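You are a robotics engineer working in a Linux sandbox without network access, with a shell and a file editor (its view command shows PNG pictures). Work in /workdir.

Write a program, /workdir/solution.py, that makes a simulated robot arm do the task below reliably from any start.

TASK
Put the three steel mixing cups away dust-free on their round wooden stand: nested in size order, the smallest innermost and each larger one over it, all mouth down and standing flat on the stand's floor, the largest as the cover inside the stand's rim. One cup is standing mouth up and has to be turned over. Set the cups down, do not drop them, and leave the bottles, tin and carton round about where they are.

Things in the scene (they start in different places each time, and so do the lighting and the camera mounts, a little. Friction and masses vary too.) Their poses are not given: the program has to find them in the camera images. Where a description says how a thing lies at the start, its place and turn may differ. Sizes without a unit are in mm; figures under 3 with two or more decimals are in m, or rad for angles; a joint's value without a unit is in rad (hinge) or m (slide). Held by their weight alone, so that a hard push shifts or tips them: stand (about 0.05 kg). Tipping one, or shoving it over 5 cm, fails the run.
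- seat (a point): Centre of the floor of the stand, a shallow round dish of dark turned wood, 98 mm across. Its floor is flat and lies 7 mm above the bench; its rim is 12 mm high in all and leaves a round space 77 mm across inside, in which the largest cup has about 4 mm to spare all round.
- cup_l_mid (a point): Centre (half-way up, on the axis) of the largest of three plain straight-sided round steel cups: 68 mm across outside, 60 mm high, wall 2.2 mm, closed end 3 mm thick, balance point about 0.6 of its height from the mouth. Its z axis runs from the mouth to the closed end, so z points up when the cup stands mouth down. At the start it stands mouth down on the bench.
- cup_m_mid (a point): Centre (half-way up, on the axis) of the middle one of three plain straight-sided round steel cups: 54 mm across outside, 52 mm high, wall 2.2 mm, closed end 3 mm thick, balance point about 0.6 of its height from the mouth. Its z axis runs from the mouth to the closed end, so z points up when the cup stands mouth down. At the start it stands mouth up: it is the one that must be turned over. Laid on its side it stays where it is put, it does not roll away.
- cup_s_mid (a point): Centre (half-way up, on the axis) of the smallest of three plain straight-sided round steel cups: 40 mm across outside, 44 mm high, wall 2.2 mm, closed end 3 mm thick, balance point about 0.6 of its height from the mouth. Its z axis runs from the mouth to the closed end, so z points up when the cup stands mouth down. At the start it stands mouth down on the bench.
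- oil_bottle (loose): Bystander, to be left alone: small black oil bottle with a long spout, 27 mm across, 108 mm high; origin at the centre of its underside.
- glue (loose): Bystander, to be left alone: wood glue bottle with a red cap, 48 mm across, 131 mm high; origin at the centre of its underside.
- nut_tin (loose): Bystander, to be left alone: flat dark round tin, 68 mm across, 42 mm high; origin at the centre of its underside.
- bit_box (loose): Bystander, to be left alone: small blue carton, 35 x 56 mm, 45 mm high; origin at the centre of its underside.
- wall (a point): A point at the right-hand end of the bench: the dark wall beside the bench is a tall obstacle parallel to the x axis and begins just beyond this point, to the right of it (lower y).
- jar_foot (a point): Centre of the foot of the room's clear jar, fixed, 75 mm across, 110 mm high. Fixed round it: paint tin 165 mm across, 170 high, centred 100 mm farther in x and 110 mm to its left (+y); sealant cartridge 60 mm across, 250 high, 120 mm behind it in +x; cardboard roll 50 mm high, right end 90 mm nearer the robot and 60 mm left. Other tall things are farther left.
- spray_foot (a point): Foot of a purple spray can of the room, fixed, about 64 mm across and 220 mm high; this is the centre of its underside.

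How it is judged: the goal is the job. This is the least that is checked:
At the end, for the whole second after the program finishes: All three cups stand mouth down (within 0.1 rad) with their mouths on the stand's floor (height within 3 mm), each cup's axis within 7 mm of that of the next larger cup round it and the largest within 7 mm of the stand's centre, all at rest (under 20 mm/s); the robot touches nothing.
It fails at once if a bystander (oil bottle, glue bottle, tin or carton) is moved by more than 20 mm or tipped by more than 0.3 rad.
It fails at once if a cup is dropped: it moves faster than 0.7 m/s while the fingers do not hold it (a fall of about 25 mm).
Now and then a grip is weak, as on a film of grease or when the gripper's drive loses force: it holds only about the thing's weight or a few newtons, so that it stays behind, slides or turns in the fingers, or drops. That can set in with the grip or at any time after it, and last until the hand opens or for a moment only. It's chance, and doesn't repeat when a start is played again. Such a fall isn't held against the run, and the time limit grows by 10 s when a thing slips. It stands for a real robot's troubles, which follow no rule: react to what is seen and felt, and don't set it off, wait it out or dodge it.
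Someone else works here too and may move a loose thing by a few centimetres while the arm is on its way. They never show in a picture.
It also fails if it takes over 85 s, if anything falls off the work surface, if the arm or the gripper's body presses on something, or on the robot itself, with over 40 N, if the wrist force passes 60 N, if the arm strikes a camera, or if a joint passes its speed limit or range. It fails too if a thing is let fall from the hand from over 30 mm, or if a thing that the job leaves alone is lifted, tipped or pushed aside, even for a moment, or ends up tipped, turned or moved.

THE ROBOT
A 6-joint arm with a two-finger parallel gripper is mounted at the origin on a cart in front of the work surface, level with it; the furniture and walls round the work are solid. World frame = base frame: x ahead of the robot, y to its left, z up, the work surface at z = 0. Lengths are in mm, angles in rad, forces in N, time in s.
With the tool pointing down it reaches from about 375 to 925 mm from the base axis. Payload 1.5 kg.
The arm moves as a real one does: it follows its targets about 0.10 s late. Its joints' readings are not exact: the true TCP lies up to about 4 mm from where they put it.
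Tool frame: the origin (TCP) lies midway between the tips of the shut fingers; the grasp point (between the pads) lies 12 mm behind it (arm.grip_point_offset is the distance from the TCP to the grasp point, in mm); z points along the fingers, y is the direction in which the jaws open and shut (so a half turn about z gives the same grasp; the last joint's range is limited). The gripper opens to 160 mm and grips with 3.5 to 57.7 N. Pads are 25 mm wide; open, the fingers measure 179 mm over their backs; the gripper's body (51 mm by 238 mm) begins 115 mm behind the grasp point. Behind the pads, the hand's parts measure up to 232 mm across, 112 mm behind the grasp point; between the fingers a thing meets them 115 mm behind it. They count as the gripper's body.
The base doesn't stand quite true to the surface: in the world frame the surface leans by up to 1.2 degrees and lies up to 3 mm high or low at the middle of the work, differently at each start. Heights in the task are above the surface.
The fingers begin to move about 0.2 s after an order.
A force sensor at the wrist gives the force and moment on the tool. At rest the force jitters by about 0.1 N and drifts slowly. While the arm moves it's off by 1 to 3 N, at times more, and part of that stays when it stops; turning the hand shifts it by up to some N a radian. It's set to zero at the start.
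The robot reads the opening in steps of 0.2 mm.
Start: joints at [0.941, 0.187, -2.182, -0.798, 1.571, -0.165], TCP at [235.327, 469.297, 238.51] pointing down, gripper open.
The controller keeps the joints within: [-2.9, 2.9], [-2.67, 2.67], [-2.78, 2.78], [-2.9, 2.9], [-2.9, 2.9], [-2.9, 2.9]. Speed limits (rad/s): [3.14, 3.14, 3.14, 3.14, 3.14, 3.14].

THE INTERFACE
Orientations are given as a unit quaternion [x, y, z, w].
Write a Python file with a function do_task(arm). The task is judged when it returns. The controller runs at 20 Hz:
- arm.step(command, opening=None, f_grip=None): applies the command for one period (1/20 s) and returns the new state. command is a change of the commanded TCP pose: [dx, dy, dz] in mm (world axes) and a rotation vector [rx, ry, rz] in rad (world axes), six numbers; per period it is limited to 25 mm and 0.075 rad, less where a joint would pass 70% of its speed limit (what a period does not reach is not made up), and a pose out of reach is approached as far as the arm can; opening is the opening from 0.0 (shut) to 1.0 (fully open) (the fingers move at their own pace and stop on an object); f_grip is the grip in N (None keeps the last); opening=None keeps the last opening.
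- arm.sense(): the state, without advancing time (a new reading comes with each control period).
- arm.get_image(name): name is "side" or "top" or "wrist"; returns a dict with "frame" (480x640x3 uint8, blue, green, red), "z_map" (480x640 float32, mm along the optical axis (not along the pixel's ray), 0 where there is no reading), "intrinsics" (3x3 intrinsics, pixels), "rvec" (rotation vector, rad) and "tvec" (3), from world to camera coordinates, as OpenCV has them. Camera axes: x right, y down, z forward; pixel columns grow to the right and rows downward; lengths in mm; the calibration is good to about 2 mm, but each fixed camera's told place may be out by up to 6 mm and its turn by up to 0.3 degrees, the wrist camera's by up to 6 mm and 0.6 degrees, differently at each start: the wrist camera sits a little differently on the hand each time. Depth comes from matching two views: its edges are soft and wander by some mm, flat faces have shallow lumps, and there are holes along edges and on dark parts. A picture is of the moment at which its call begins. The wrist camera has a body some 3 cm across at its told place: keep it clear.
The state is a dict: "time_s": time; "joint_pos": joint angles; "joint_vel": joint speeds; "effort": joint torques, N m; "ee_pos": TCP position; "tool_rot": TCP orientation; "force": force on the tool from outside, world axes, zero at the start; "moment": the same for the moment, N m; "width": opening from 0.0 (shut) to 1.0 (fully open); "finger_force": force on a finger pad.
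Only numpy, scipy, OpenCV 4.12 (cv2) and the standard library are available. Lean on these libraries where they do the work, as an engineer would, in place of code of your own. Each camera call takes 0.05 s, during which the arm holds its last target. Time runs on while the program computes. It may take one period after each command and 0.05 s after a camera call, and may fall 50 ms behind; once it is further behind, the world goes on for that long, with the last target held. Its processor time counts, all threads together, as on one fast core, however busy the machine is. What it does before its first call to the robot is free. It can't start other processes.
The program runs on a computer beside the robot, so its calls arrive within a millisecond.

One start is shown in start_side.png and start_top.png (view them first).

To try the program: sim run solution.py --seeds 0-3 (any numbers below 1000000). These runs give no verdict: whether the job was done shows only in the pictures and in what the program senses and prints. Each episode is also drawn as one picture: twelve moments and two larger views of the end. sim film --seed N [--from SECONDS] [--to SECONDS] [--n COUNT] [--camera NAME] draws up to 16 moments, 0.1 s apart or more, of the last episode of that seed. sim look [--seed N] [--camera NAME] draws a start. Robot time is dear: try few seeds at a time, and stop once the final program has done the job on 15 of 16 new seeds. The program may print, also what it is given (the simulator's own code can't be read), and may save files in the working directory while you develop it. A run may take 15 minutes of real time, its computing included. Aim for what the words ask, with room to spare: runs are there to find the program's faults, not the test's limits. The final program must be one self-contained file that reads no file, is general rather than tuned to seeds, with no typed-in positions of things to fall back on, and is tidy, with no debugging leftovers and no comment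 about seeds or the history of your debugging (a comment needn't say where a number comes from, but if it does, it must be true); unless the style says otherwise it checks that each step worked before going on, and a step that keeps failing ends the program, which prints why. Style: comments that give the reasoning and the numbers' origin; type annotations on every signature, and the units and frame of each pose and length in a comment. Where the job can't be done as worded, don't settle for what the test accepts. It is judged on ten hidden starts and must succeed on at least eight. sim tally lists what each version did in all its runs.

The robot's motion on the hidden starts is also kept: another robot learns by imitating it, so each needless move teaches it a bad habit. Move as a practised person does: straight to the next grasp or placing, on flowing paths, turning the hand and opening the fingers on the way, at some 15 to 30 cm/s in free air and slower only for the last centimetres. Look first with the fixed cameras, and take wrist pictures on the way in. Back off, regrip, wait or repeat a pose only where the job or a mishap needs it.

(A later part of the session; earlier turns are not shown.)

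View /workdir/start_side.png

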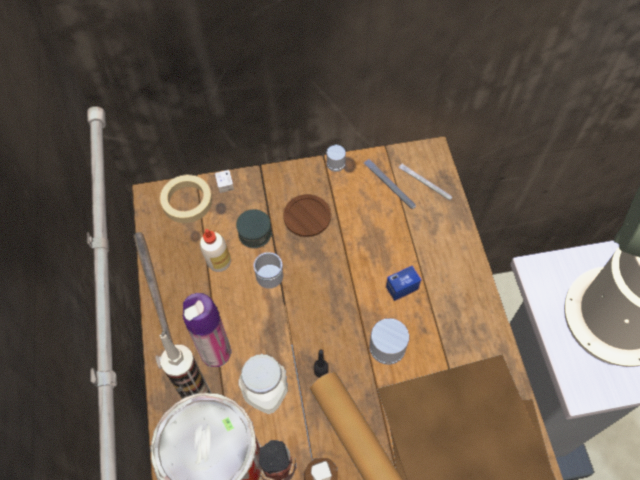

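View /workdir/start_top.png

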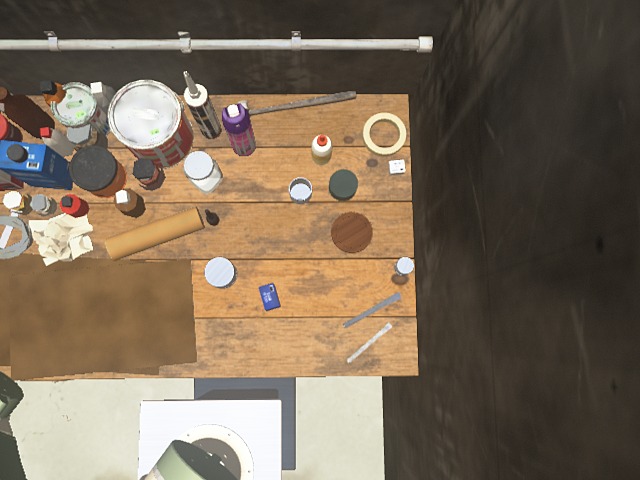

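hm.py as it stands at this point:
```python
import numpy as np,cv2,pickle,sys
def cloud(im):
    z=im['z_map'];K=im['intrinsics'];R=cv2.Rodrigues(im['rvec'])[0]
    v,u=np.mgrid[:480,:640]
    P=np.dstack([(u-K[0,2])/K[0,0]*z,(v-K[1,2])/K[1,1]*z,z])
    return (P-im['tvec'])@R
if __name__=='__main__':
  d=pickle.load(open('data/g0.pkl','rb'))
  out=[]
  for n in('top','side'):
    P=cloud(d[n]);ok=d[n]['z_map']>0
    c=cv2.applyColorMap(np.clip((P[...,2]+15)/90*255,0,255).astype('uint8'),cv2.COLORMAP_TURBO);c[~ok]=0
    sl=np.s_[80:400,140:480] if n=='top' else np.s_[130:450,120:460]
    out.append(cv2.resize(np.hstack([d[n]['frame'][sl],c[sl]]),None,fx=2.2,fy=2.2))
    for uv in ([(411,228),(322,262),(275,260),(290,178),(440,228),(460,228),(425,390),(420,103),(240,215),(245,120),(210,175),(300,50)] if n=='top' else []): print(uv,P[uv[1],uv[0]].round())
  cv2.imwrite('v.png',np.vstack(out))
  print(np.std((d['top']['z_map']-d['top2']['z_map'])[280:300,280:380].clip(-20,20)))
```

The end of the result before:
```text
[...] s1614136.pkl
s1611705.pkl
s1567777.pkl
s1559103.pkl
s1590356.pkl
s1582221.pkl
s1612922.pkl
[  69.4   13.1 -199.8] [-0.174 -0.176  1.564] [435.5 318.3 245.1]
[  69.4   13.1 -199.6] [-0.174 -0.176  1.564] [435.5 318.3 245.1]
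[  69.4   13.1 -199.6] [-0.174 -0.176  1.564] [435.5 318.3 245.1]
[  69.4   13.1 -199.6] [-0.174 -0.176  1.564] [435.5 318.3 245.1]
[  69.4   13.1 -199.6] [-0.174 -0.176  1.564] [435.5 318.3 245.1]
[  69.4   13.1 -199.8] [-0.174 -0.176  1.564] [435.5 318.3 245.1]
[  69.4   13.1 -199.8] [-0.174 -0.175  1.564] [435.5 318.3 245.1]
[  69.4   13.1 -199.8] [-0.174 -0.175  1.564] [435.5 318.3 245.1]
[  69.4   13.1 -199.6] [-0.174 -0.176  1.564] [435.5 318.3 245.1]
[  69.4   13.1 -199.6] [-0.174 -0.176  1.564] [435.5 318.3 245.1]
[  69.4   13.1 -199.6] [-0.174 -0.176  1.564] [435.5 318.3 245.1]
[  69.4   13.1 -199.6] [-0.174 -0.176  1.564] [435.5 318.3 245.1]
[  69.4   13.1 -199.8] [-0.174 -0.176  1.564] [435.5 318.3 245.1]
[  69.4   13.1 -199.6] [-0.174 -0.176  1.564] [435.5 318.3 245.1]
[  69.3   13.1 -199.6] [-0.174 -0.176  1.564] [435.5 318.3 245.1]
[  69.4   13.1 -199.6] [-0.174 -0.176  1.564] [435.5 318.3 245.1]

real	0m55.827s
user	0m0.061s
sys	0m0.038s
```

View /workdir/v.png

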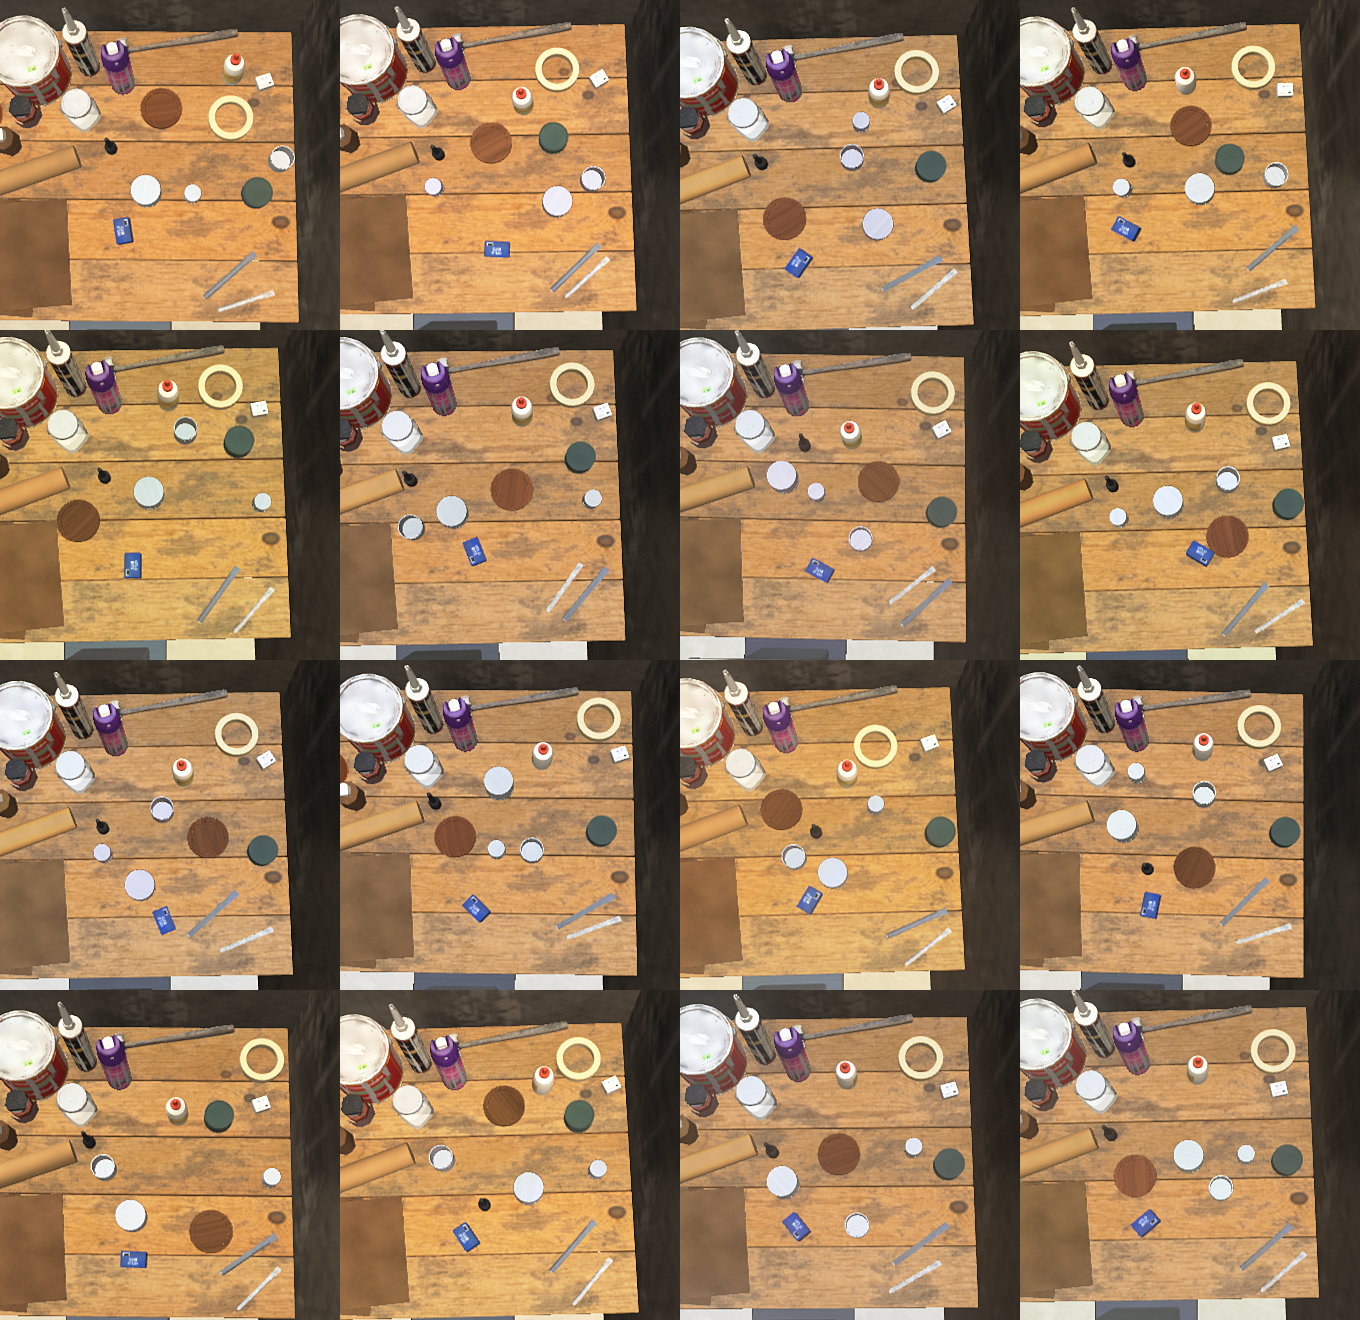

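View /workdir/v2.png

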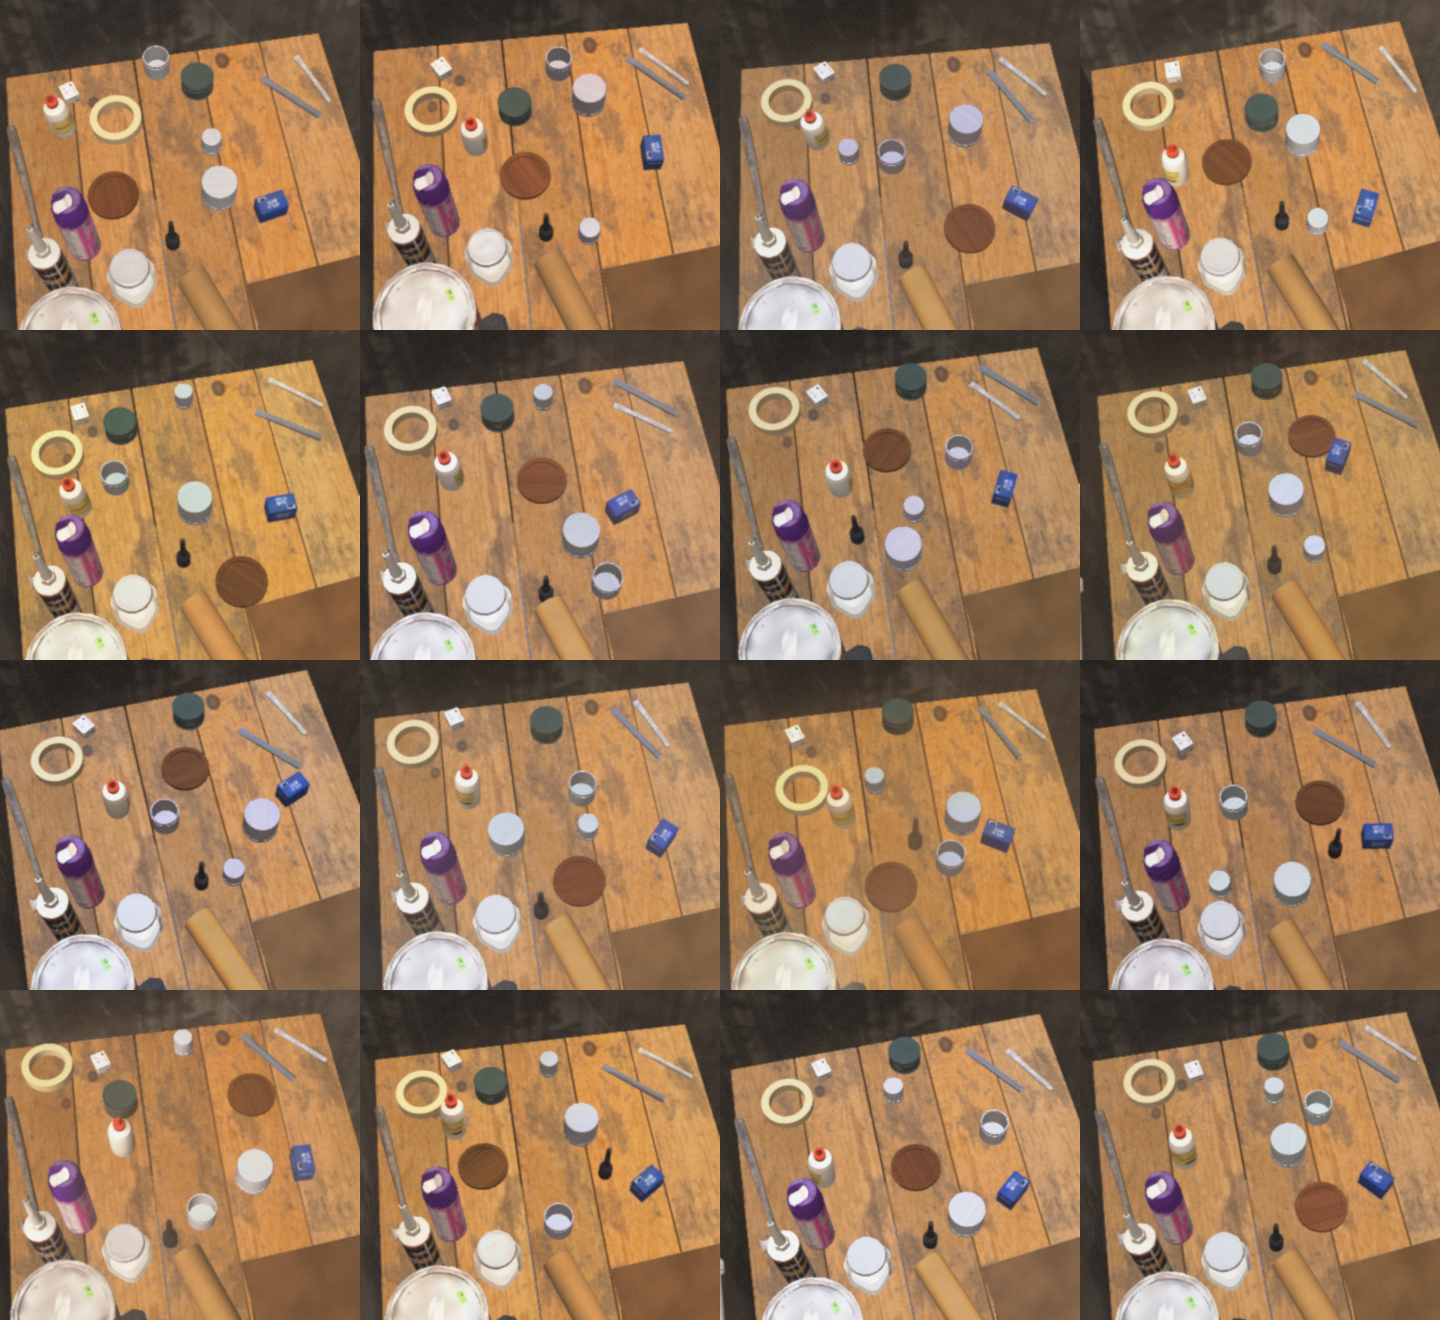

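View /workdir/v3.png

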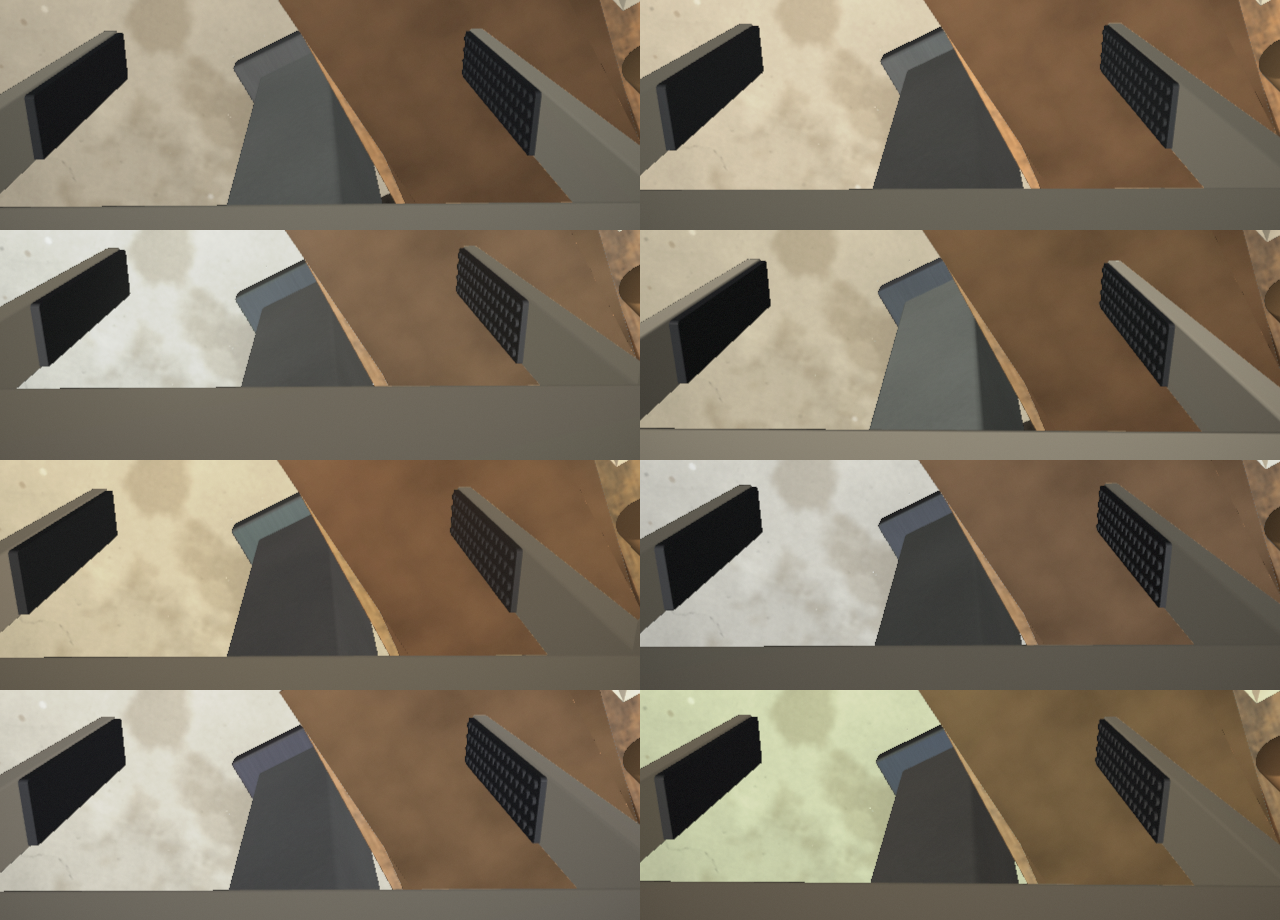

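```bash
cd /workdir; cat > a3.py <<'E'
import numpy as np,cv2,pickle
from scipy.spatial.transform import Rotation as Ro
from hm import cloud
np.set_printoptions(precision=1,suppress=True,linewidth=160)
log,pics=pickle.load(open('data/ex0.pkl','rb'))
# arm points in the arm-plane frame, seen from side and from above
out=[]
for k in (2,10,7):
  s=pics[k]['s'];q=s['joint_pos'];R1=Ro.from_euler('z',q[0]).as_matrix()
  a=np.zeros((800,800,3),'uint8');b=np.zeros((500,800,3),'uint8')
  for n,col in(('top',(0,255,0)),('side',(0,160,255))):
    im=pics[k][n];C=cloud(im);g=cv2.morphologyEx(im['z_map'],cv2.MORPH_GRADIENT,np.ones((3,3)));C=C[(im['z_map']>0)&(g<25)];C=C[(C[:,1]>-480)&(C[:,2]>130)&(C[:,0]<700)&(C[:,1]<100)]@R1
    for p in C:
      if -250<p[1]<250 and -50<p[0]<750 and p[2]<799: a[799-int(p[2]),int(p[0]+50)]=col;b[int(250-p[1]),int(p[0]+50)]=col
  sh=np.array([0,0,339.56]);el=sh+420.47*np.array([np.sin(q[1]),0,np.cos(q[1])]);t=q[1]-q[2];j4=el+333.94*np.array([np.sin(t),0,np.cos(t)]);j=j4+[0,86.33,0];t+=q[3];w=j+206.47*np.array([np.sin(t),0,np.cos(t)]);tc=s['ee_pos']@R1
  L=[sh,el,j4,j,w,tc]
  for u,v in zip(L,L[1:]):
    cv2.line(a,(int(u[0]+50),799-int(u[2])),(int(v[0]+50),799-int(v[2])),(255,255,255));cv2.line(b,(int(u[0]+50),int(250-u[1])),(int(v[0]+50),int(250-v[1])),(255,255,255))
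  o=np.vstack([a,b]);o[::50,::5]=120;o[::5,::50]=120;out.append(o)
cv2.imwrite('v.png',np.hstack(out[:2]))
im=pics[10]['wrist']['frame'];cv2.imwrite('v2.png',cv2.resize(np.hstack([im[270:420,10:150],im[270:420,450:590],pics[3]['wrist']['frame'][270:420,220:360]]),None,fx=4,fy=4,interpolation=cv2.INTER_CUBIC)*2)
E
python3 a3.py
```

View /workdir/v.png

View /workdir/v2.png

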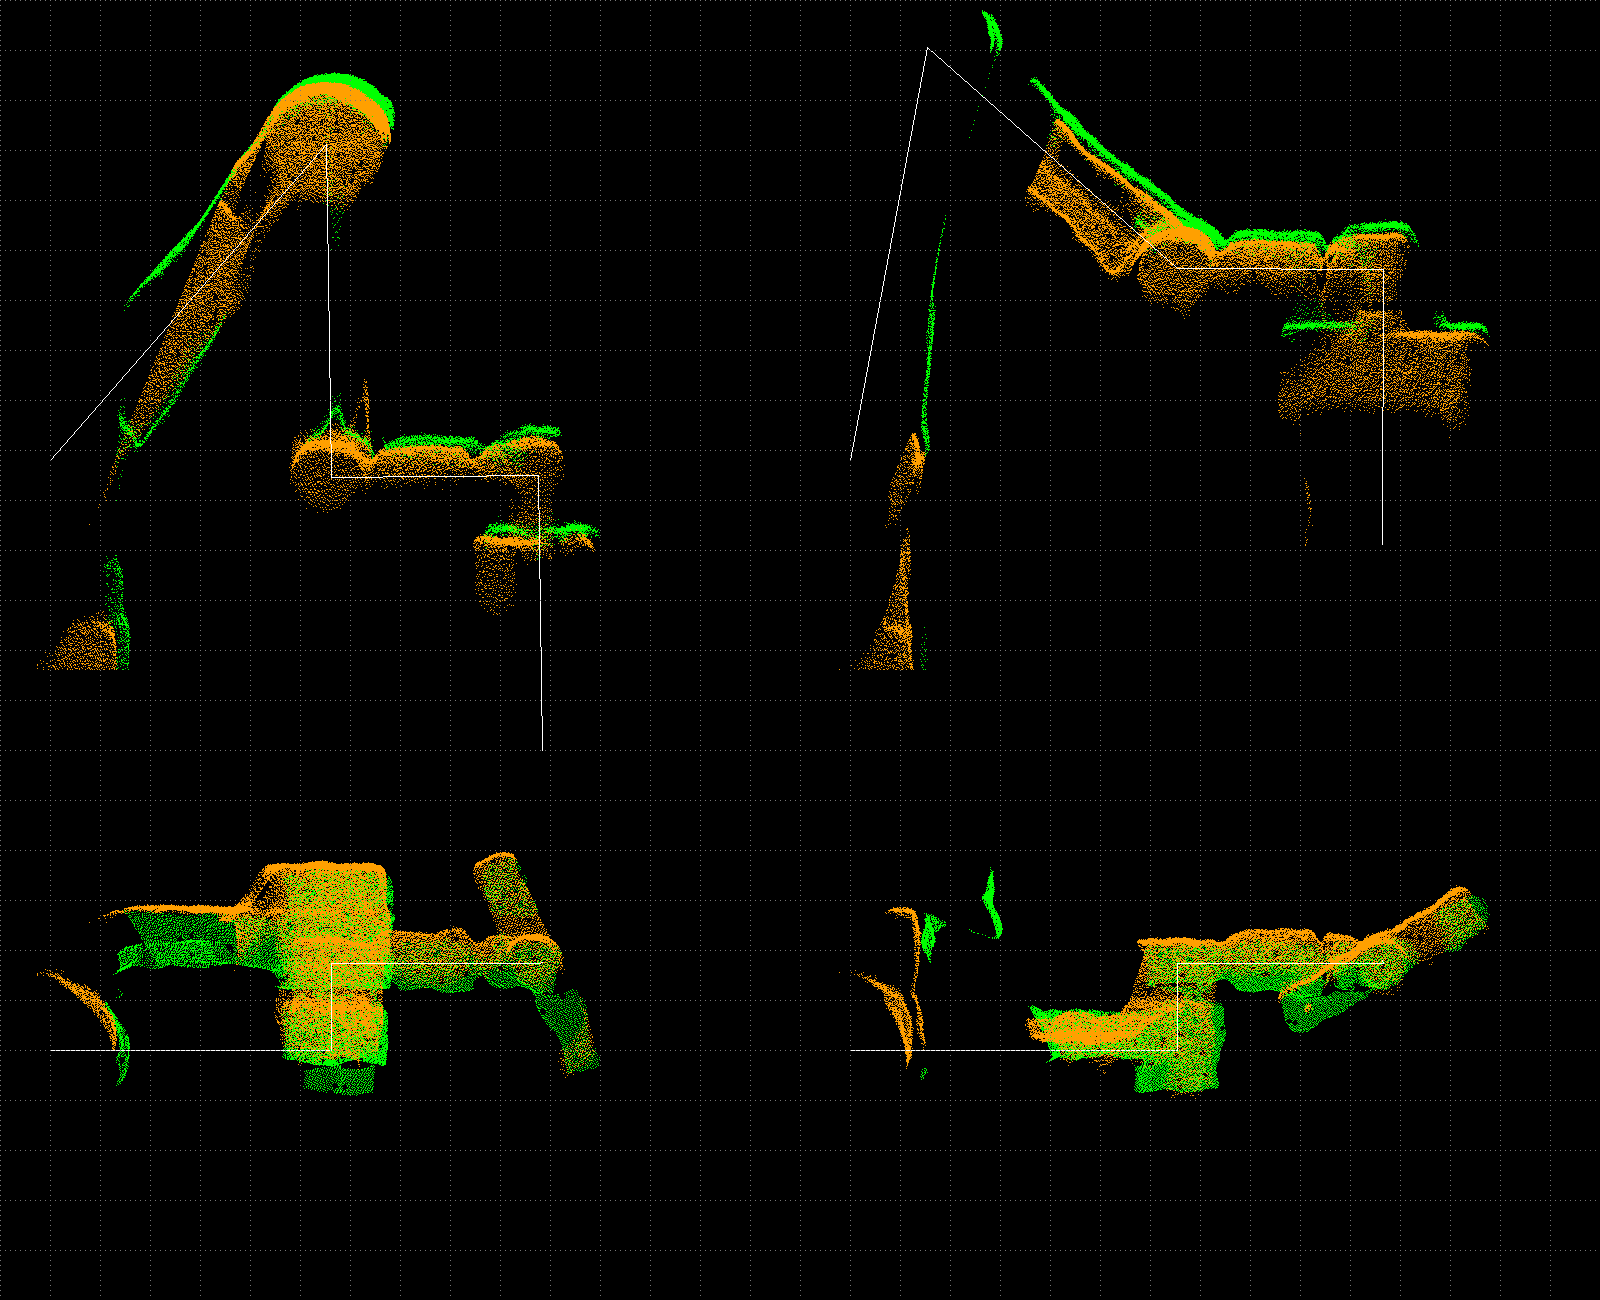

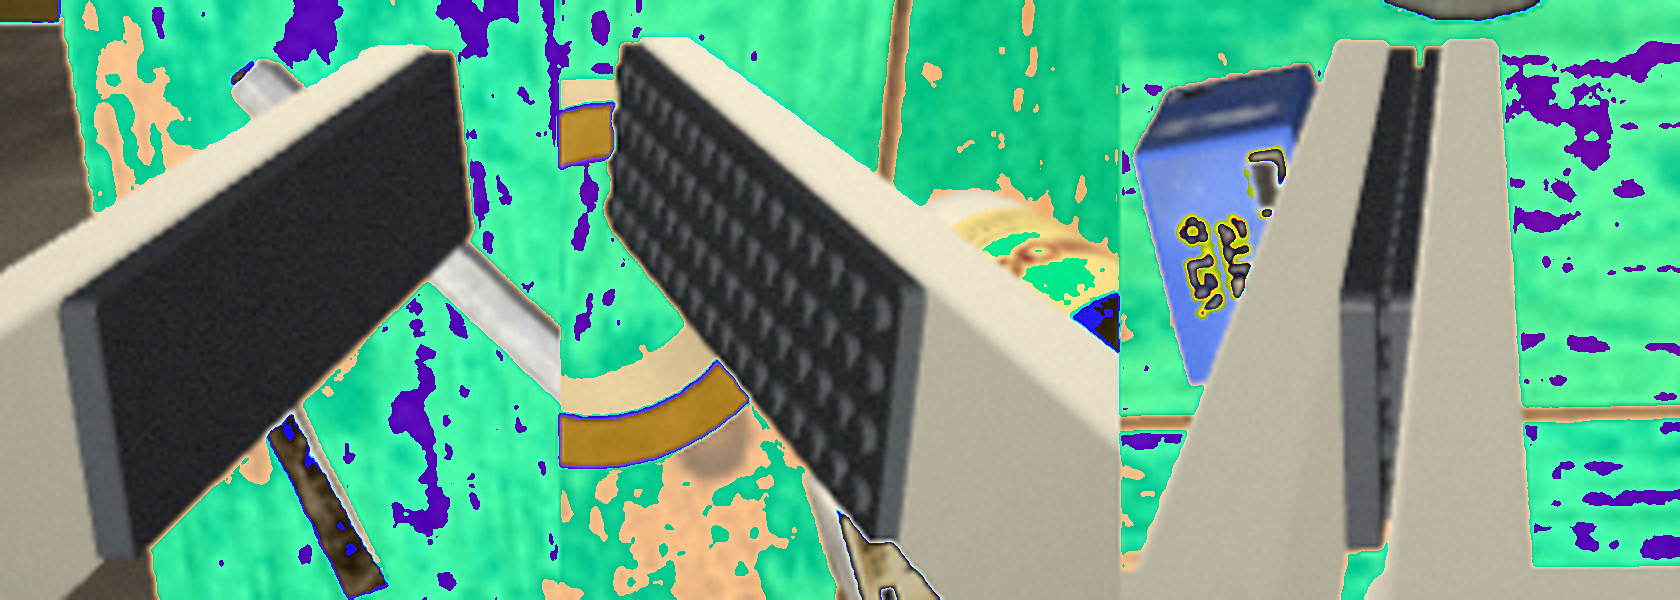

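```bash
cd /workdir; cat > p1.py <<'E'
"""Nest three steel cups, mouth down, on their wooden stand.

The top camera gives the layout and a map of obstacles. The cups then go onto the stand from
the smallest to the largest. A cup that stands mouth up is turned in two quarter turns, because
the hand cannot lie level so close to the bench: it is gripped with the hand leaning one way,
laid on its side with the hand leaning the other way, gripped again and set down mouth first.
Wrist pictures taken on the way in measure the cup and the stand relative to the hand, which
cancels the errors of the joints and of the fixed cameras.

Conventions: lengths in mm, angles in rad, times in s, forces in N.
  bench frame  the world frame, leaned and raised so that the bench is z = 0. Everything is in
               this frame unless its comment says otherwise.
  tool frame   origin at the TCP, z along the fingers, y along the jaws, camera on the +x side.
  hand pose    [x, y, z, yaw, tilt]: the TCP, the heading of the tool's x axis, and the lean of
               the fingers from straight down towards that heading. The jaws stay level.
"""
from __future__ import annotations

from collections import deque
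from dataclasses import dataclass
from functools import cached_property
from itertools import product
from typing import Any, Callable

import cv2
import numpy as np
from scipy.spatial.transform import Rotation

Array = np.ndarray
UP = np.array([0.0, 0.0, 1.0])


class Mishap(Exception):
    """A step did not work; look again and retry."""


class GiveUp(Exception):
    """The job cannot be carried on."""


# ------------------------------------------------------------------------------ geometry

def ramp(value: Array, zero: float, one: float) -> Array:
    """Soft threshold: 0 at `zero`, 1 at `one`."""
    return np.clip((value - zero) / (one - zero), 0.0, 1.0)


def wrap(angle: Array | float) -> Array | float:
    """The same angle within -pi..pi."""
    return (angle + np.pi) % (2 * np.pi) - np.pi


def rigid(rotation: Array, shift: Array) -> Array:
    """4x4 transform from a 3x3 rotation and a shift in mm."""
    transform = np.eye(4)
    transform[:3, :3], transform[:3, 3] = rotation, shift
    return transform


def moved(transform: Array, points: Array) -> Array:
    """Points (..., 3) put through a 4x4 transform."""
    return points @ transform[:3, :3].T + transform[:3, 3]


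def ring(radius: float, z: float, count: int) -> Array:
    """Points on a circle round the z axis, mm."""
    angle = np.arange(count) * 2 * np.pi / count
    return np.column_stack([radius * np.cos(angle), radius * np.sin(angle), np.full(count, z)])


def box(xs: tuple[float, float], ys: tuple[float, float], zs: tuple[float, float]) -> Array:
    """The eight corners of a box, mm."""
    return np.array(list(product(xs, ys, zs)), float)


def grid(xs: Array, ys: Array, zs: Array) -> Array:
    """All combinations of the coordinates as rows of (x, y, z)."""
    return np.stack(np.meshgrid(xs, ys, zs), -1).reshape(-1, 3).astype(float)


@dataclass(frozen=True)
class Shape:
    """A round vessel, mm. Own frame: origin half-way up the axis, z from mouth to closed end."""
    name: str
    radius: float
    height: float
    wall: float
    base: float
    colour: str  # which of View.colours it shows up in

    def rims(self, count: int) -> Array:
        """Points round both outer rims, own frame."""
        return np.vstack([ring(self.radius, side * self.height / 2, count) for side in (-1, 1)])

    @cached_property
    def surface(self) -> tuple[Array, Array, Array]:
        """Surface points, their normals and whether they are on the inside, own frame.

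        They keep about 5 mm from the edges, where depth readings are unreliable."""
        half, bore = self.height / 2, self.radius - self.wall
        parts = []
        for share, count in ((0.25, 6), (0.5, 12), (0.75, 18)):
            parts.append((ring(share * self.radius, half, count), UP, False))
            parts.append((ring(share * bore, half - self.base, count), -UP, True))
        if self.wall > 8:
            parts.append((ring(bore + self.wall / 2, -half, 48), -UP, False))
        for z in np.arange(7 - half, half - 5, 10):
            parts.append((ring(self.radius, z, 24), ring(1, 0, 24), False))
            parts.append((ring(bore, z, 16), ring(-1, 0, 16), True))
        return (np.vstack([points for points, _, _ in parts]),
                np.vstack([np.broadcast_to(normal, points.shape) for points, normal, _ in parts]),
                np.concatenate([np.full(len(points), inner) for points, _, inner in parts]))


# Sizes from the task's description.
CUPS = (Shape("small cup", 20, 44, 2.2, 3, "steel"),
        Shape("middle cup", 27, 52, 2.2, 3, "steel"),
        Shape("large cup", 34, 60, 2.2, 3, "steel"))
STAND = Shape("stand", 49, 12, 10.5, 7, "brown")
OIL_BODY = Shape("oil bottle", 13.5, 50, 2, 2, "black")  # without the spout; height judged by eye
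OIL_HEIGHT = 108.0
BALANCE = 0.1  # a cup's balance point lies this share of its height beyond its centre


@dataclass(frozen=True)
class Thing:
    """A vessel at a place: centre in mm and unit axis from mouth to closed end."""
    shape: Shape
    centre: Array
    axis: Array

    @cached_property
    def frame(self) -> Array:
        """4x4 transform from the shape's own frame."""
        x = np.cross(np.eye(3)[np.argmin(np.abs(self.axis))], self.axis)
        x /= np.linalg.norm(x)
        return rigid(np.column_stack([x, np.cross(self.axis, x), self.axis]), self.centre)

    @property
    def mouth(self) -> Array:
        """Centre of the mouth, mm."""
        return self.centre - self.axis * self.shape.height / 2

    @property
    def half_height(self) -> float:
        """How far it reaches above and below its centre, mm."""
        return (abs(self.axis[2]) * self.shape.height / 2
                + np.hypot(*self.axis[:2]) * self.shape.radius)

    def rims(self, count: int = 48) -> Array:
        """Points round both outer rims, mm."""
        return moved(self.frame, self.shape.rims(count))

    def through(self, transform: Array) -> Thing:
        """The same thing put through a 4x4 transform."""
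        return Thing(self.shape, moved(transform, self.centre), transform[:3, :3] @ self.axis)

    def at(self, centre: Array) -> Thing:
        """The same thing with its centre elsewhere, mm."""
        return Thing(self.shape, centre, self.axis)

    def distance(self, points: Array) -> Array:
        """Distance of points (..., 3) from the thing taken as solid, mm; 0 inside."""
        local = (points - self.centre) @ self.frame[:3, :3]
        radial = np.hypot(local[..., 0], local[..., 1]) - self.shape.radius
        axial = np.abs(local[..., 2]) - self.shape.height / 2
        return np.hypot(np.maximum(radial, 0), np.maximum(axial, 0))

    def facing(self, eye: Array) -> tuple[Array, Array]:
        """The surface points (mm) and normals that a camera at `eye` sees well."""
        points, normals, inner = self.shape.surface
        rays = (eye - self.centre) @ self.frame[:3, :3] - points
        rays /= np.linalg.norm(rays, axis=1, keepdims=True)
        to_mouth = (-self.shape.height / 2 - points[:, 2]) / np.minimum(rays[:, 2], -1e-6)
        way_out = np.linalg.norm(points[:, :2] + to_mouth[:, None] * rays[:, :2], axis=1)
        seen = (np.sum(rays * normals, axis=1) > 0.35) & (
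            ~inner | (way_out < self.shape.radius - self.shape.wall - 3))
        return moved(self.frame, points[seen]), normals[seen] @ self.frame[:3, :3].T


def resting(shape: Shape, xy: Array, axis: Array, floor: float = 0.0) -> Thing:
    """The shape resting at `xy` on a level surface of height `floor`, mm."""
    thing = Thing(shape, np.zeros(3), axis)
    return thing.at(np.array([xy[0], xy[1], floor + thing.half_height]))


# ------------------------------------------------------------------------------ perception

# The stretch of bench that is searched, mm: within reach and short of the clutter on the left.
WORK_X, WORK_Y = (260.0, 870.0), (-560.0, 120.0)
# One finger pad, tool frame, mm: thickness and length as measured in wrist pictures.
PAD_HALF_WIDTH, PAD_THICKNESS, PAD_LENGTH = 12.5, 3.0, 55.0
FULL_GAP = 160.0


def in_work_area(points: Array) -> Array:
    """Which of the points (..., 3) lie over the stretch of bench that is searched."""
    x, y = points[..., 0], points[..., 1]
    return (x > WORK_X[0]) & (x < WORK_X[1]) & (y > WORK_Y[0]) & (y < WORK_Y[1])


def camera_pose(image: dict[str, Array]) -> Array:
    """4x4 transform from the camera to the world frame, as the camera tells it."""
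    return np.linalg.inv(rigid(cv2.Rodrigues(image["rvec"])[0], np.ravel(image["tvec"])))


class View:
    """One picture with depth, taken from a known place."""

    STRIDE = 2  # the cloud keeps every second pixel

    def __init__(self, image: dict[str, Array], pose: Array, tolerance: float) -> None:
        """`pose`: 4x4 from camera to bench frame. `tolerance`: depth error to allow for, mm."""
        self.frame, self.depth = image["frame"], image["z_map"]
        self.focal, self.middle = np.diag(image["intrinsics"])[:2], image["intrinsics"][:2, 2]
        self.pose, self.tolerance = pose.copy(), tolerance
        self.hidden = np.zeros(self.depth.shape, np.uint8)  # pixels covered by the hand or its load
        depth = cv2.medianBlur(np.ascontiguousarray(self.depth[::self.STRIDE, ::self.STRIDE]), 3)
        pixels = np.indices(depth.shape)[::-1].transpose(1, 2, 0) * self.STRIDE
        self.cloud = self.unproject(pixels, depth)
        # Depth edges are smeared into points that hang in the air; leave those out.
        step = cv2.morphologyEx(depth, cv2.MORPH_GRADIENT, np.ones((3, 3), np.uint8))
        self.solid = (depth > 0) & (step < 0.04 * depth)

    @property
    def eye(self) -> Array:
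        """Place of the camera, mm."""
        return self.pose[:3, 3]

    def project(self, points: Array) -> tuple[Array, Array]:
        """Pixels (..., 2) and depths (mm) of points (..., 3)."""
        local = (points - self.eye) @ self.pose[:3, :3]
        depth = np.maximum(local[..., 2], 1.0)
        return local[..., :2] / depth[..., None] * self.focal + self.middle, depth

    def unproject(self, pixels: Array, depth: Array) -> Array:
        """Points (..., 3) at the given pixels and depths, mm."""
        xy = (pixels - self.middle) / self.focal * depth[..., None]
        return moved(self.pose, np.concatenate([xy, depth[..., None]], -1))

    def shift(self, transform: Array) -> None:
        """Correct the camera's place by a 4x4 transform."""
        self.pose, self.cloud = transform @ self.pose, moved(transform, self.cloud)

    def hide(self, corners: Array) -> None:
        """Mark the convex body with these corners (mm) as blocking the view, with a margin."""
        hull = cv2.convexHull(np.round(self.project(corners)[0]).astype(np.int32))
        cv2.fillConvexPoly(self.hidden, hull, 1)
        cv2.polylines(self.hidden, [hull], True, 1, 9)

    def thinned(self, layer: Array) -> Array:
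        """A picture-sized layer at the cloud's pixels."""
        return layer[::self.STRIDE, ::self.STRIDE]

    @property
    def usable(self) -> Array:
        """Which points of the cloud show the scene itself."""
        return self.solid & (self.thinned(self.hidden) == 0)

    @cached_property
    def channels(self) -> dict[str, Array]:
        """Brightness and warmth (red minus blue) as shares of the bench's own.

        Taking the bench as the standard removes the changes of lighting."""
        blue, green, red = cv2.split(self.frame.astype(np.float32))
        layers = {"light": blue + green + red, "warm": red - blue}
        bench = self.solid & (np.abs(self.cloud[..., 2]) < 10) & in_work_area(self.cloud)
        if bench.sum() < 200:
            bench = np.ones_like(bench)
        return {name: layer / max(float(np.median(self.thinned(layer)[bench][::5])), 1.0)
                for name, layer in layers.items()}

    @cached_property
    def colours(self) -> dict[str, Array]:
        """How much each pixel looks like steel, the stand's dark wood or black plastic, 0..1."""
        light = self.channels["light"]
        tint = self.channels["warm"] / np.maximum(light, 0.1)
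        return {"steel": ramp(tint, 0.65, 0.45) * ramp(tint, -1.2, -0.8) * ramp(light, 0.4, 0.55),
                "brown": ramp(light, 0.85, 0.72) * ramp(tint, 0.5, 0.7),
                "black": ramp(light, 0.7, 0.55)}


def read(layer: Array, pixels: Array, outside: float = 0.0, smooth: bool = False) -> Array:
    """Values of a picture-sized layer at pixels (n, 2) or (n, m, 2)."""
    where = np.atleast_3d(pixels.astype(np.float32)).reshape(len(pixels), -1, 2)
    values = cv2.remap(layer, where, None, cv2.INTER_LINEAR if smooth else cv2.INTER_NEAREST,
                       borderMode=cv2.BORDER_CONSTANT, borderValue=outside)
    return values.reshape(pixels.shape[:-1])


def bench_frame(view: View) -> Array:
    """4x4 transform that lays the bench seen by a fixed camera onto z = 0."""
    points = view.cloud[view.solid & in_work_area(view.cloud)]
    basis = np.column_stack([points[:, :2], np.ones(len(points))])
    plane = np.array([0.0, 0.0, np.median(points[:, 2])])
    for band in (20, 10, 6, 6):
        near = np.abs(points[:, 2] - basis @ plane) < band
        plane = np.linalg.lstsq(basis[near], points[near, 2], rcond=None)[0]
    lean = Rotation.from_rotvec([-plane[1], plane[0], 0.0]).as_matrix()
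    return rigid(lean, -plane[2] * UP)


def outline(view: View, corners: Array, count: int) -> tuple[Array, Array]:
    """Evenly spaced points (mm) on a convex body's outline, and its outward normals (pixels)."""
    pixels = view.project(corners)[0]
    first = cv2.convexHull(pixels.astype(np.float32), returnPoints=False).ravel()
    second = np.roll(first, -1)
    sides = pixels[second] - pixels[first]
    lengths = np.linalg.norm(sides, axis=1)
    ends = np.cumsum(lengths)
    along = (np.arange(count) + 0.5) / count * ends[-1]
    side = np.searchsorted(ends, along)
    back = ((ends[side] - along) / lengths[side])[:, None]
    points = corners[first[side]] * back + corners[second[side]] * (1 - back)
    return points, sides[side, ::-1] * [1, -1] / lengths[side, None]


def match_edges(view: View, corners: Array, layer: Array, hidden: Array,
                reach: float) -> tuple[Array, Array, Array]:
    """Find a convex body's outline within `reach` mm, where `layer` rises going outwards.

    Returns points on the body, directions, and how far each point must move that way, mm."""
    points, normals = outline(view, corners, 90)
    pixels, depth = view.project(points)
    span = int(np.ceil(reach * view.focal[0] / depth.mean())) + 2
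    offsets = np.arange(-span - 2, span + 3)
    lines = pixels[:, None] + normals[:, None] * offsets[:, None]
    profile = read(layer, lines, smooth=True)
    slope = profile[:, 2:] - profile[:, :-2]
    best = 1 + np.argmax(slope[:, 1:-1] * np.exp(-0.5 * (offsets[2:-2] / span) ** 2), axis=1)
    before, peak, after = (slope[np.arange(len(best)), best + k] for k in (-1, 0, 1))
    vertex = 0.5 * (after - before) / np.maximum(2 * peak - before - after, 1e-3)
    offset = offsets[best + 1] + np.clip(vertex, -1, 1)
    found = pixels + normals * offset[:, None]
    good = (peak > 0.12) & (read(hidden, pixels, 1) == 0) & (read(hidden, found, 1) == 0)
    # An edge pixel confines its point to the plane through the camera and the edge's tangent.
    inward = -np.sum(normals * (found - view.middle) / view.focal, axis=1)
    planes = np.column_stack([normals, inward]) @ view.pose[:3, :3].T
    planes /= np.linalg.norm(planes, axis=1, keepdims=True)
    return points[good], planes[good], np.sum(planes * (view.eye - points), axis=1)[good]


def match_depth(view: View, thing: Thing, hidden: Array) -> tuple[Array, Array, Array]:
    """Like match_edges, for the thing's surface against the depth readings."""
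    points, normals = thing.facing(view.eye)
    pixels = np.round(view.project(points)[0])
    depth = read(view.depth, pixels)
    gaps = view.unproject(pixels, depth) - points
    good = (read(hidden, pixels, 1) == 0) & (np.linalg.norm(gaps, axis=1) < 15)
    return points[good], normals[good], np.sum(gaps * normals, axis=1)[good]


def best_motion(matches: list[tuple[Array, Array, Array]], pivot: Array, scatter: float,
                turn: float) -> Array:
    """The small 4x4 motion that best satisfies the matches.

    Misfits beyond `scatter` mm count little; `turn` (rad) is how freely it turns about `pivot`."""
    points, directions, needed = (np.concatenate(column) for column in zip(*matches))
    design = np.column_stack([directions, np.cross(points - pivot, directions)])
    damping = np.diag([0.5] * 3 + [turn ** -2] * 3)
    twist = np.zeros(6)
    for _ in range(3):
        weights = 1 / (1 + ((needed - design @ twist) / scatter) ** 2) ** 2
        twist = np.linalg.solve((design.T * weights) @ design + damping,
                                (design.T * weights) @ needed)
    rotation = Rotation.from_rotvec(twist[3:]).as_matrix()
    return rigid(rotation, pivot + twist[:3] - rotation @ pivot)


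def calibrate_wrist(image: dict[str, Array], mount: Array, gap: float) -> Array:
    """The wrist camera's true 4x4 mount (camera to tool frame), from where it sees the pads.

    `mount` is the told one; `gap` is the opening, mm."""
    view = View(image, mount, 5.0)
    layer = np.log(image["frame"].sum(axis=2, dtype=np.float32) + 60)  # the pads are black
    pads = [box((-PAD_HALF_WIDTH, PAD_HALF_WIDTH), (side * gap / 2, side * (gap / 2 + PAD_THICKNESS)),
                (-PAD_LENGTH, 0)) for side in (-1, 1)]
    # Coarse: the shift, within the mount's stated error, with most contrast across the outlines.
    shifts = grid(*[np.arange(-9, 9.1, 1.5)] * 3)
    contrast = np.zeros(len(shifts))
    for pad in pads:
        points, normals = outline(view, pad, 24)
        pixels = view.project(points + shifts[:, None])[0]
        rise = read(layer, pixels + 4 * normals) - read(layer, pixels - 4 * normals)
        contrast += np.minimum(rise, 0.5).sum(axis=1)
    view.pose = rigid(np.eye(3), -shifts[np.argmax(contrast)]) @ view.pose
    for reach in (2.5, 2.0, 1.5, 1.0, 1.0, 1.0):
        matches = [match_edges(view, pad, layer, view.hidden, reach) for pad in pads]
        view.pose = np.linalg.inv(best_motion(matches, np.zeros(3), reach / 2, 0.02)) @ view.pose
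    return view.pose


def blocked(view: View, shape: Shape) -> Array:
    """Pixels that say nothing about the shape; for the stand, cups on it are in the way too."""
    if shape is not STAND:
        return view.hidden
    steel = (view.colours["steel"] > 0.5).astype(np.uint8)
    return view.hidden | cv2.dilate(steel, np.ones((5, 5), np.uint8))


def likeness(view: View, thing: Thing, shifts: Array, hidden: Array) -> Array:
    """How well the picture shows the thing when moved by each of the shifts (mm), 0..1.

    Its surface must have the right colour and depth, and must end at its outline."""
    surface = thing.facing(view.eye)[0]
    if len(surface) == 0:
        return np.zeros(len(shifts))
    border, normals = outline(view, thing.rims(24), 32)
    border = border + 5 * normals @ view.pose[:3, :2].T
    shares = []
    for points, tolerance in ((surface[::1 + len(surface) // 90], view.tolerance), (border, 25.0)):
        pixels, expected = view.project(points + shifts[:, None])
        depth = read(view.depth, pixels)
        agrees = np.where(depth > 0, ramp(np.abs(depth - expected), 2 * tolerance, tolerance), 0.7)
        filled = read(view.colours[thing.shape.colour], pixels) * agrees
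        seen = read(hidden, pixels, 1) == 0
        # A thing of which under a fifth is in sight cannot score fully.
        shares.append(np.sum(seen * (1 - filled if points is border else filled), axis=1)
                      / np.maximum(seen.sum(axis=1), 0.2 * len(points)))
    return shares[0] * shares[1]


def search(view: View, guesses: list[Thing], shifts: Array) -> tuple[Thing, float]:
    """The best of the guesses, each tried at all the shifts (mm), and its likeness."""
    hidden = blocked(view, guesses[0].shape)
    scores = np.array([likeness(view, guess, shifts, hidden) for guess in guesses])
    scores -= 2e-4 * np.linalg.norm(shifts, axis=1)  # of equals, the nearest
    which, shift = np.unravel_index(np.argmax(scores), scores.shape)
    return guesses[which].at(guesses[which].centre + shifts[shift]), float(scores[which, shift])


def refine(view: View, thing: Thing) -> tuple[Thing, float]:
    """Fit a thing known to within some mm to a wrist picture; also returns its likeness."""
    hidden = blocked(view, thing.shape)
    # Steel differs from the bench in warmth, the stand in brightness. The stand stays level.
    layer, turn = ((view.channels["light"], 1e-4) if thing.shape is STAND
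                   else (view.channels["warm"], 0.1))
    for reach in (6.0, 4.0, 2.5, 1.5, 1.5):
        matches = [match_edges(view, thing.rims(), layer, hidden, reach),
                   match_depth(view, thing, hidden)]
        thing = thing.through(best_motion(matches, thing.centre, reach, turn))
    return thing, float(likeness(view, thing, np.zeros((1, 3)), hidden)[0])


def find(view: View, shape: Shape, axes: list[Array], floors: Array) -> tuple[Thing | None, float]:
    """Look all over the bench for the shape, resting with one of the axes at one of the heights
    (mm). Returns the best candidate and its likeness."""
    mask = ((view.thinned(view.colours[shape.colour]) > 0.5) & (view.thinned(view.hidden) == 0)
            & in_work_area(view.cloud) & (np.abs(view.cloud[..., 2] - 50) < 65))
    # Anything much thinner than the shape, such as a file or a crack in the bench, is not it.
    thin = int(0.6 * shape.radius * view.focal[0] / view.eye[2] / view.STRIDE)
    mask = cv2.morphologyEx(mask.astype(np.uint8), cv2.MORPH_OPEN, np.ones((thin + 1,) * 2, np.uint8))
    count, labels = cv2.connectedComponents(mask)
    best: tuple[Thing | None, float] = (None, 0.0)
    for label in range(1, count):
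        low, high = np.percentile(view.cloud[labels == label][:, :2], [2, 98], axis=0)
        spans = np.maximum((high - low) / 2 - shape.radius, 0) + 16
        shifts = grid(*[np.arange(-span, span, 4) for span in spans], floors)
        found = search(view, [resting(shape, (low + high) / 2, axis) for axis in axes], shifts)
        best = max(best, found, key=lambda candidate: candidate[1])
    return best
E
cat > t1.py <<'E'
from p1 import *
import p1,pickle,time
np.set_printoptions(precision=2,suppress=True,linewidth=170)
D=[pickle.load(open(f'data/g{i}.pkl','rb')) for i in range(16)]
def tool(s): return rigid(Rotation.from_quat(s['tool_rot']).as_matrix(),s['ee_pos'])
def draw(v,img,c,col=(0,255,0)):
    p=v.project(outline(v,c,60)[0])[0]
    for q in p: cv2.circle(img,(int(q[0]*16+.5),int(q[1]*16+.5)),10,col,-1,cv2.LINE_AA,4)
if __name__=='__main__':
  o=[]
  for d in D:
    m=np.linalg.inv(tool(d['s']))@camera_pose(d['wrist']);t=time.time()
    c=calibrate_wrist(d['wrist'],m,160);t=time.time()-t
    v=View(d['wrist'],c,5);img=d['wrist']['frame'].copy()
    for s in(-1,1): draw(v,img,box((-12.5,12.5),(s*80,s*83),(-p1.PAD_LENGTH,0)))
    o.append(img[250:430])
    # back-project the pads' corners with depth check
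    C=v.cloud[v.solid];f=C[(abs(C[:,1])>85)&(abs(C[:,1])<89)&(C[:,2]<-20)&(C[:,2]>-70)&(C[:,0]>5)&(C[:,0]<20)]
    inn=C[(abs(abs(C[:,1])-80)<6)&(C[:,2]<-15)&(C[:,2]>-45)&(abs(C[:,0])<7)]
    print((c-m)[:3,3],np.degrees(Rotation.from_matrix(c[:3,:3]@m[:3,:3].T).as_rotvec()),np.median(f[:,0]).round(2),np.median(inn[inn[:,1]>0,1]).round(2),np.median(inn[inn[:,1]<0,1]).round(2),round(t,3))
  cv2.imwrite('v.png',np.vstack([np.hstack(o[i:i+2]) for i in range(0,12,2)]))
E
python3 t1.py
```

View /workdir/v.png

```text
[ 2.09 -3.12  4.93] [-0.51  0.02  0.2 ] 10.39 79.89 -80.04 0.117
[0.09 0.98 5.31] [ 0.34  0.16 -0.51] 13.02 80.88 -79.12 0.107
[-7.2  -8.6   2.02] [-2.55  1.82 -0.24] 9.49 78.46 -80.21 0.065
[ 9.89 -9.9   9.85] [-2.24 -1.49 -1.28] 11.35 79.5 -80.8 0.067
[2.53 2.08 6.58] [-0.16  0.21  0.08] 11.86 78.63 -81.26 0.072
[-0.19  0.25  7.13] [0.05 0.4  0.22] 12.48 78.45 -81.15 0.081
[-0.91 -0.01  7.21] [0.2  0.02 0.59] 10.32 80.92 -79.47 0.079
[-2.07  8.72  3.54] [1.8  1.48 0.02] 11.2 81.62 -78.34 0.067
[-4.54 -3.49  7.3 ] [-0.52 -0.32 -0.28] 11.13 79.99 -79.67 0.062
[ 0.82 -1.54 11.58] [-0.03 -0.33  0.89] 10.99 80.25 -80.17 0.059
[3.41 1.21 2.61] [-0.4   0.16  0.06] 11.72 78.76 -81.58 0.059
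[-2.21  2.47  6.35] [0.05 0.1  1.05] 9.83 80.89 -79.73 0.054
[ 4.93 -0.18  5.49] [ 0.24 -0.   -0.1 ] 12.24 81.26 -78.22 0.06
[ 3.15 -4.11  7.47] [-0.27 -0.03 -0.23] 11.87 78.17 -81.61 0.07
[-0.57  5.25  6.41] [ 0.13  0.35 -0.8 ] 13.68 79.91 -78.98 0.084
[ 0.15 -3.39  6.2 ] [ 0.13 -0.39 -0.18] 10.32 79.79 -80.66 0.086
```

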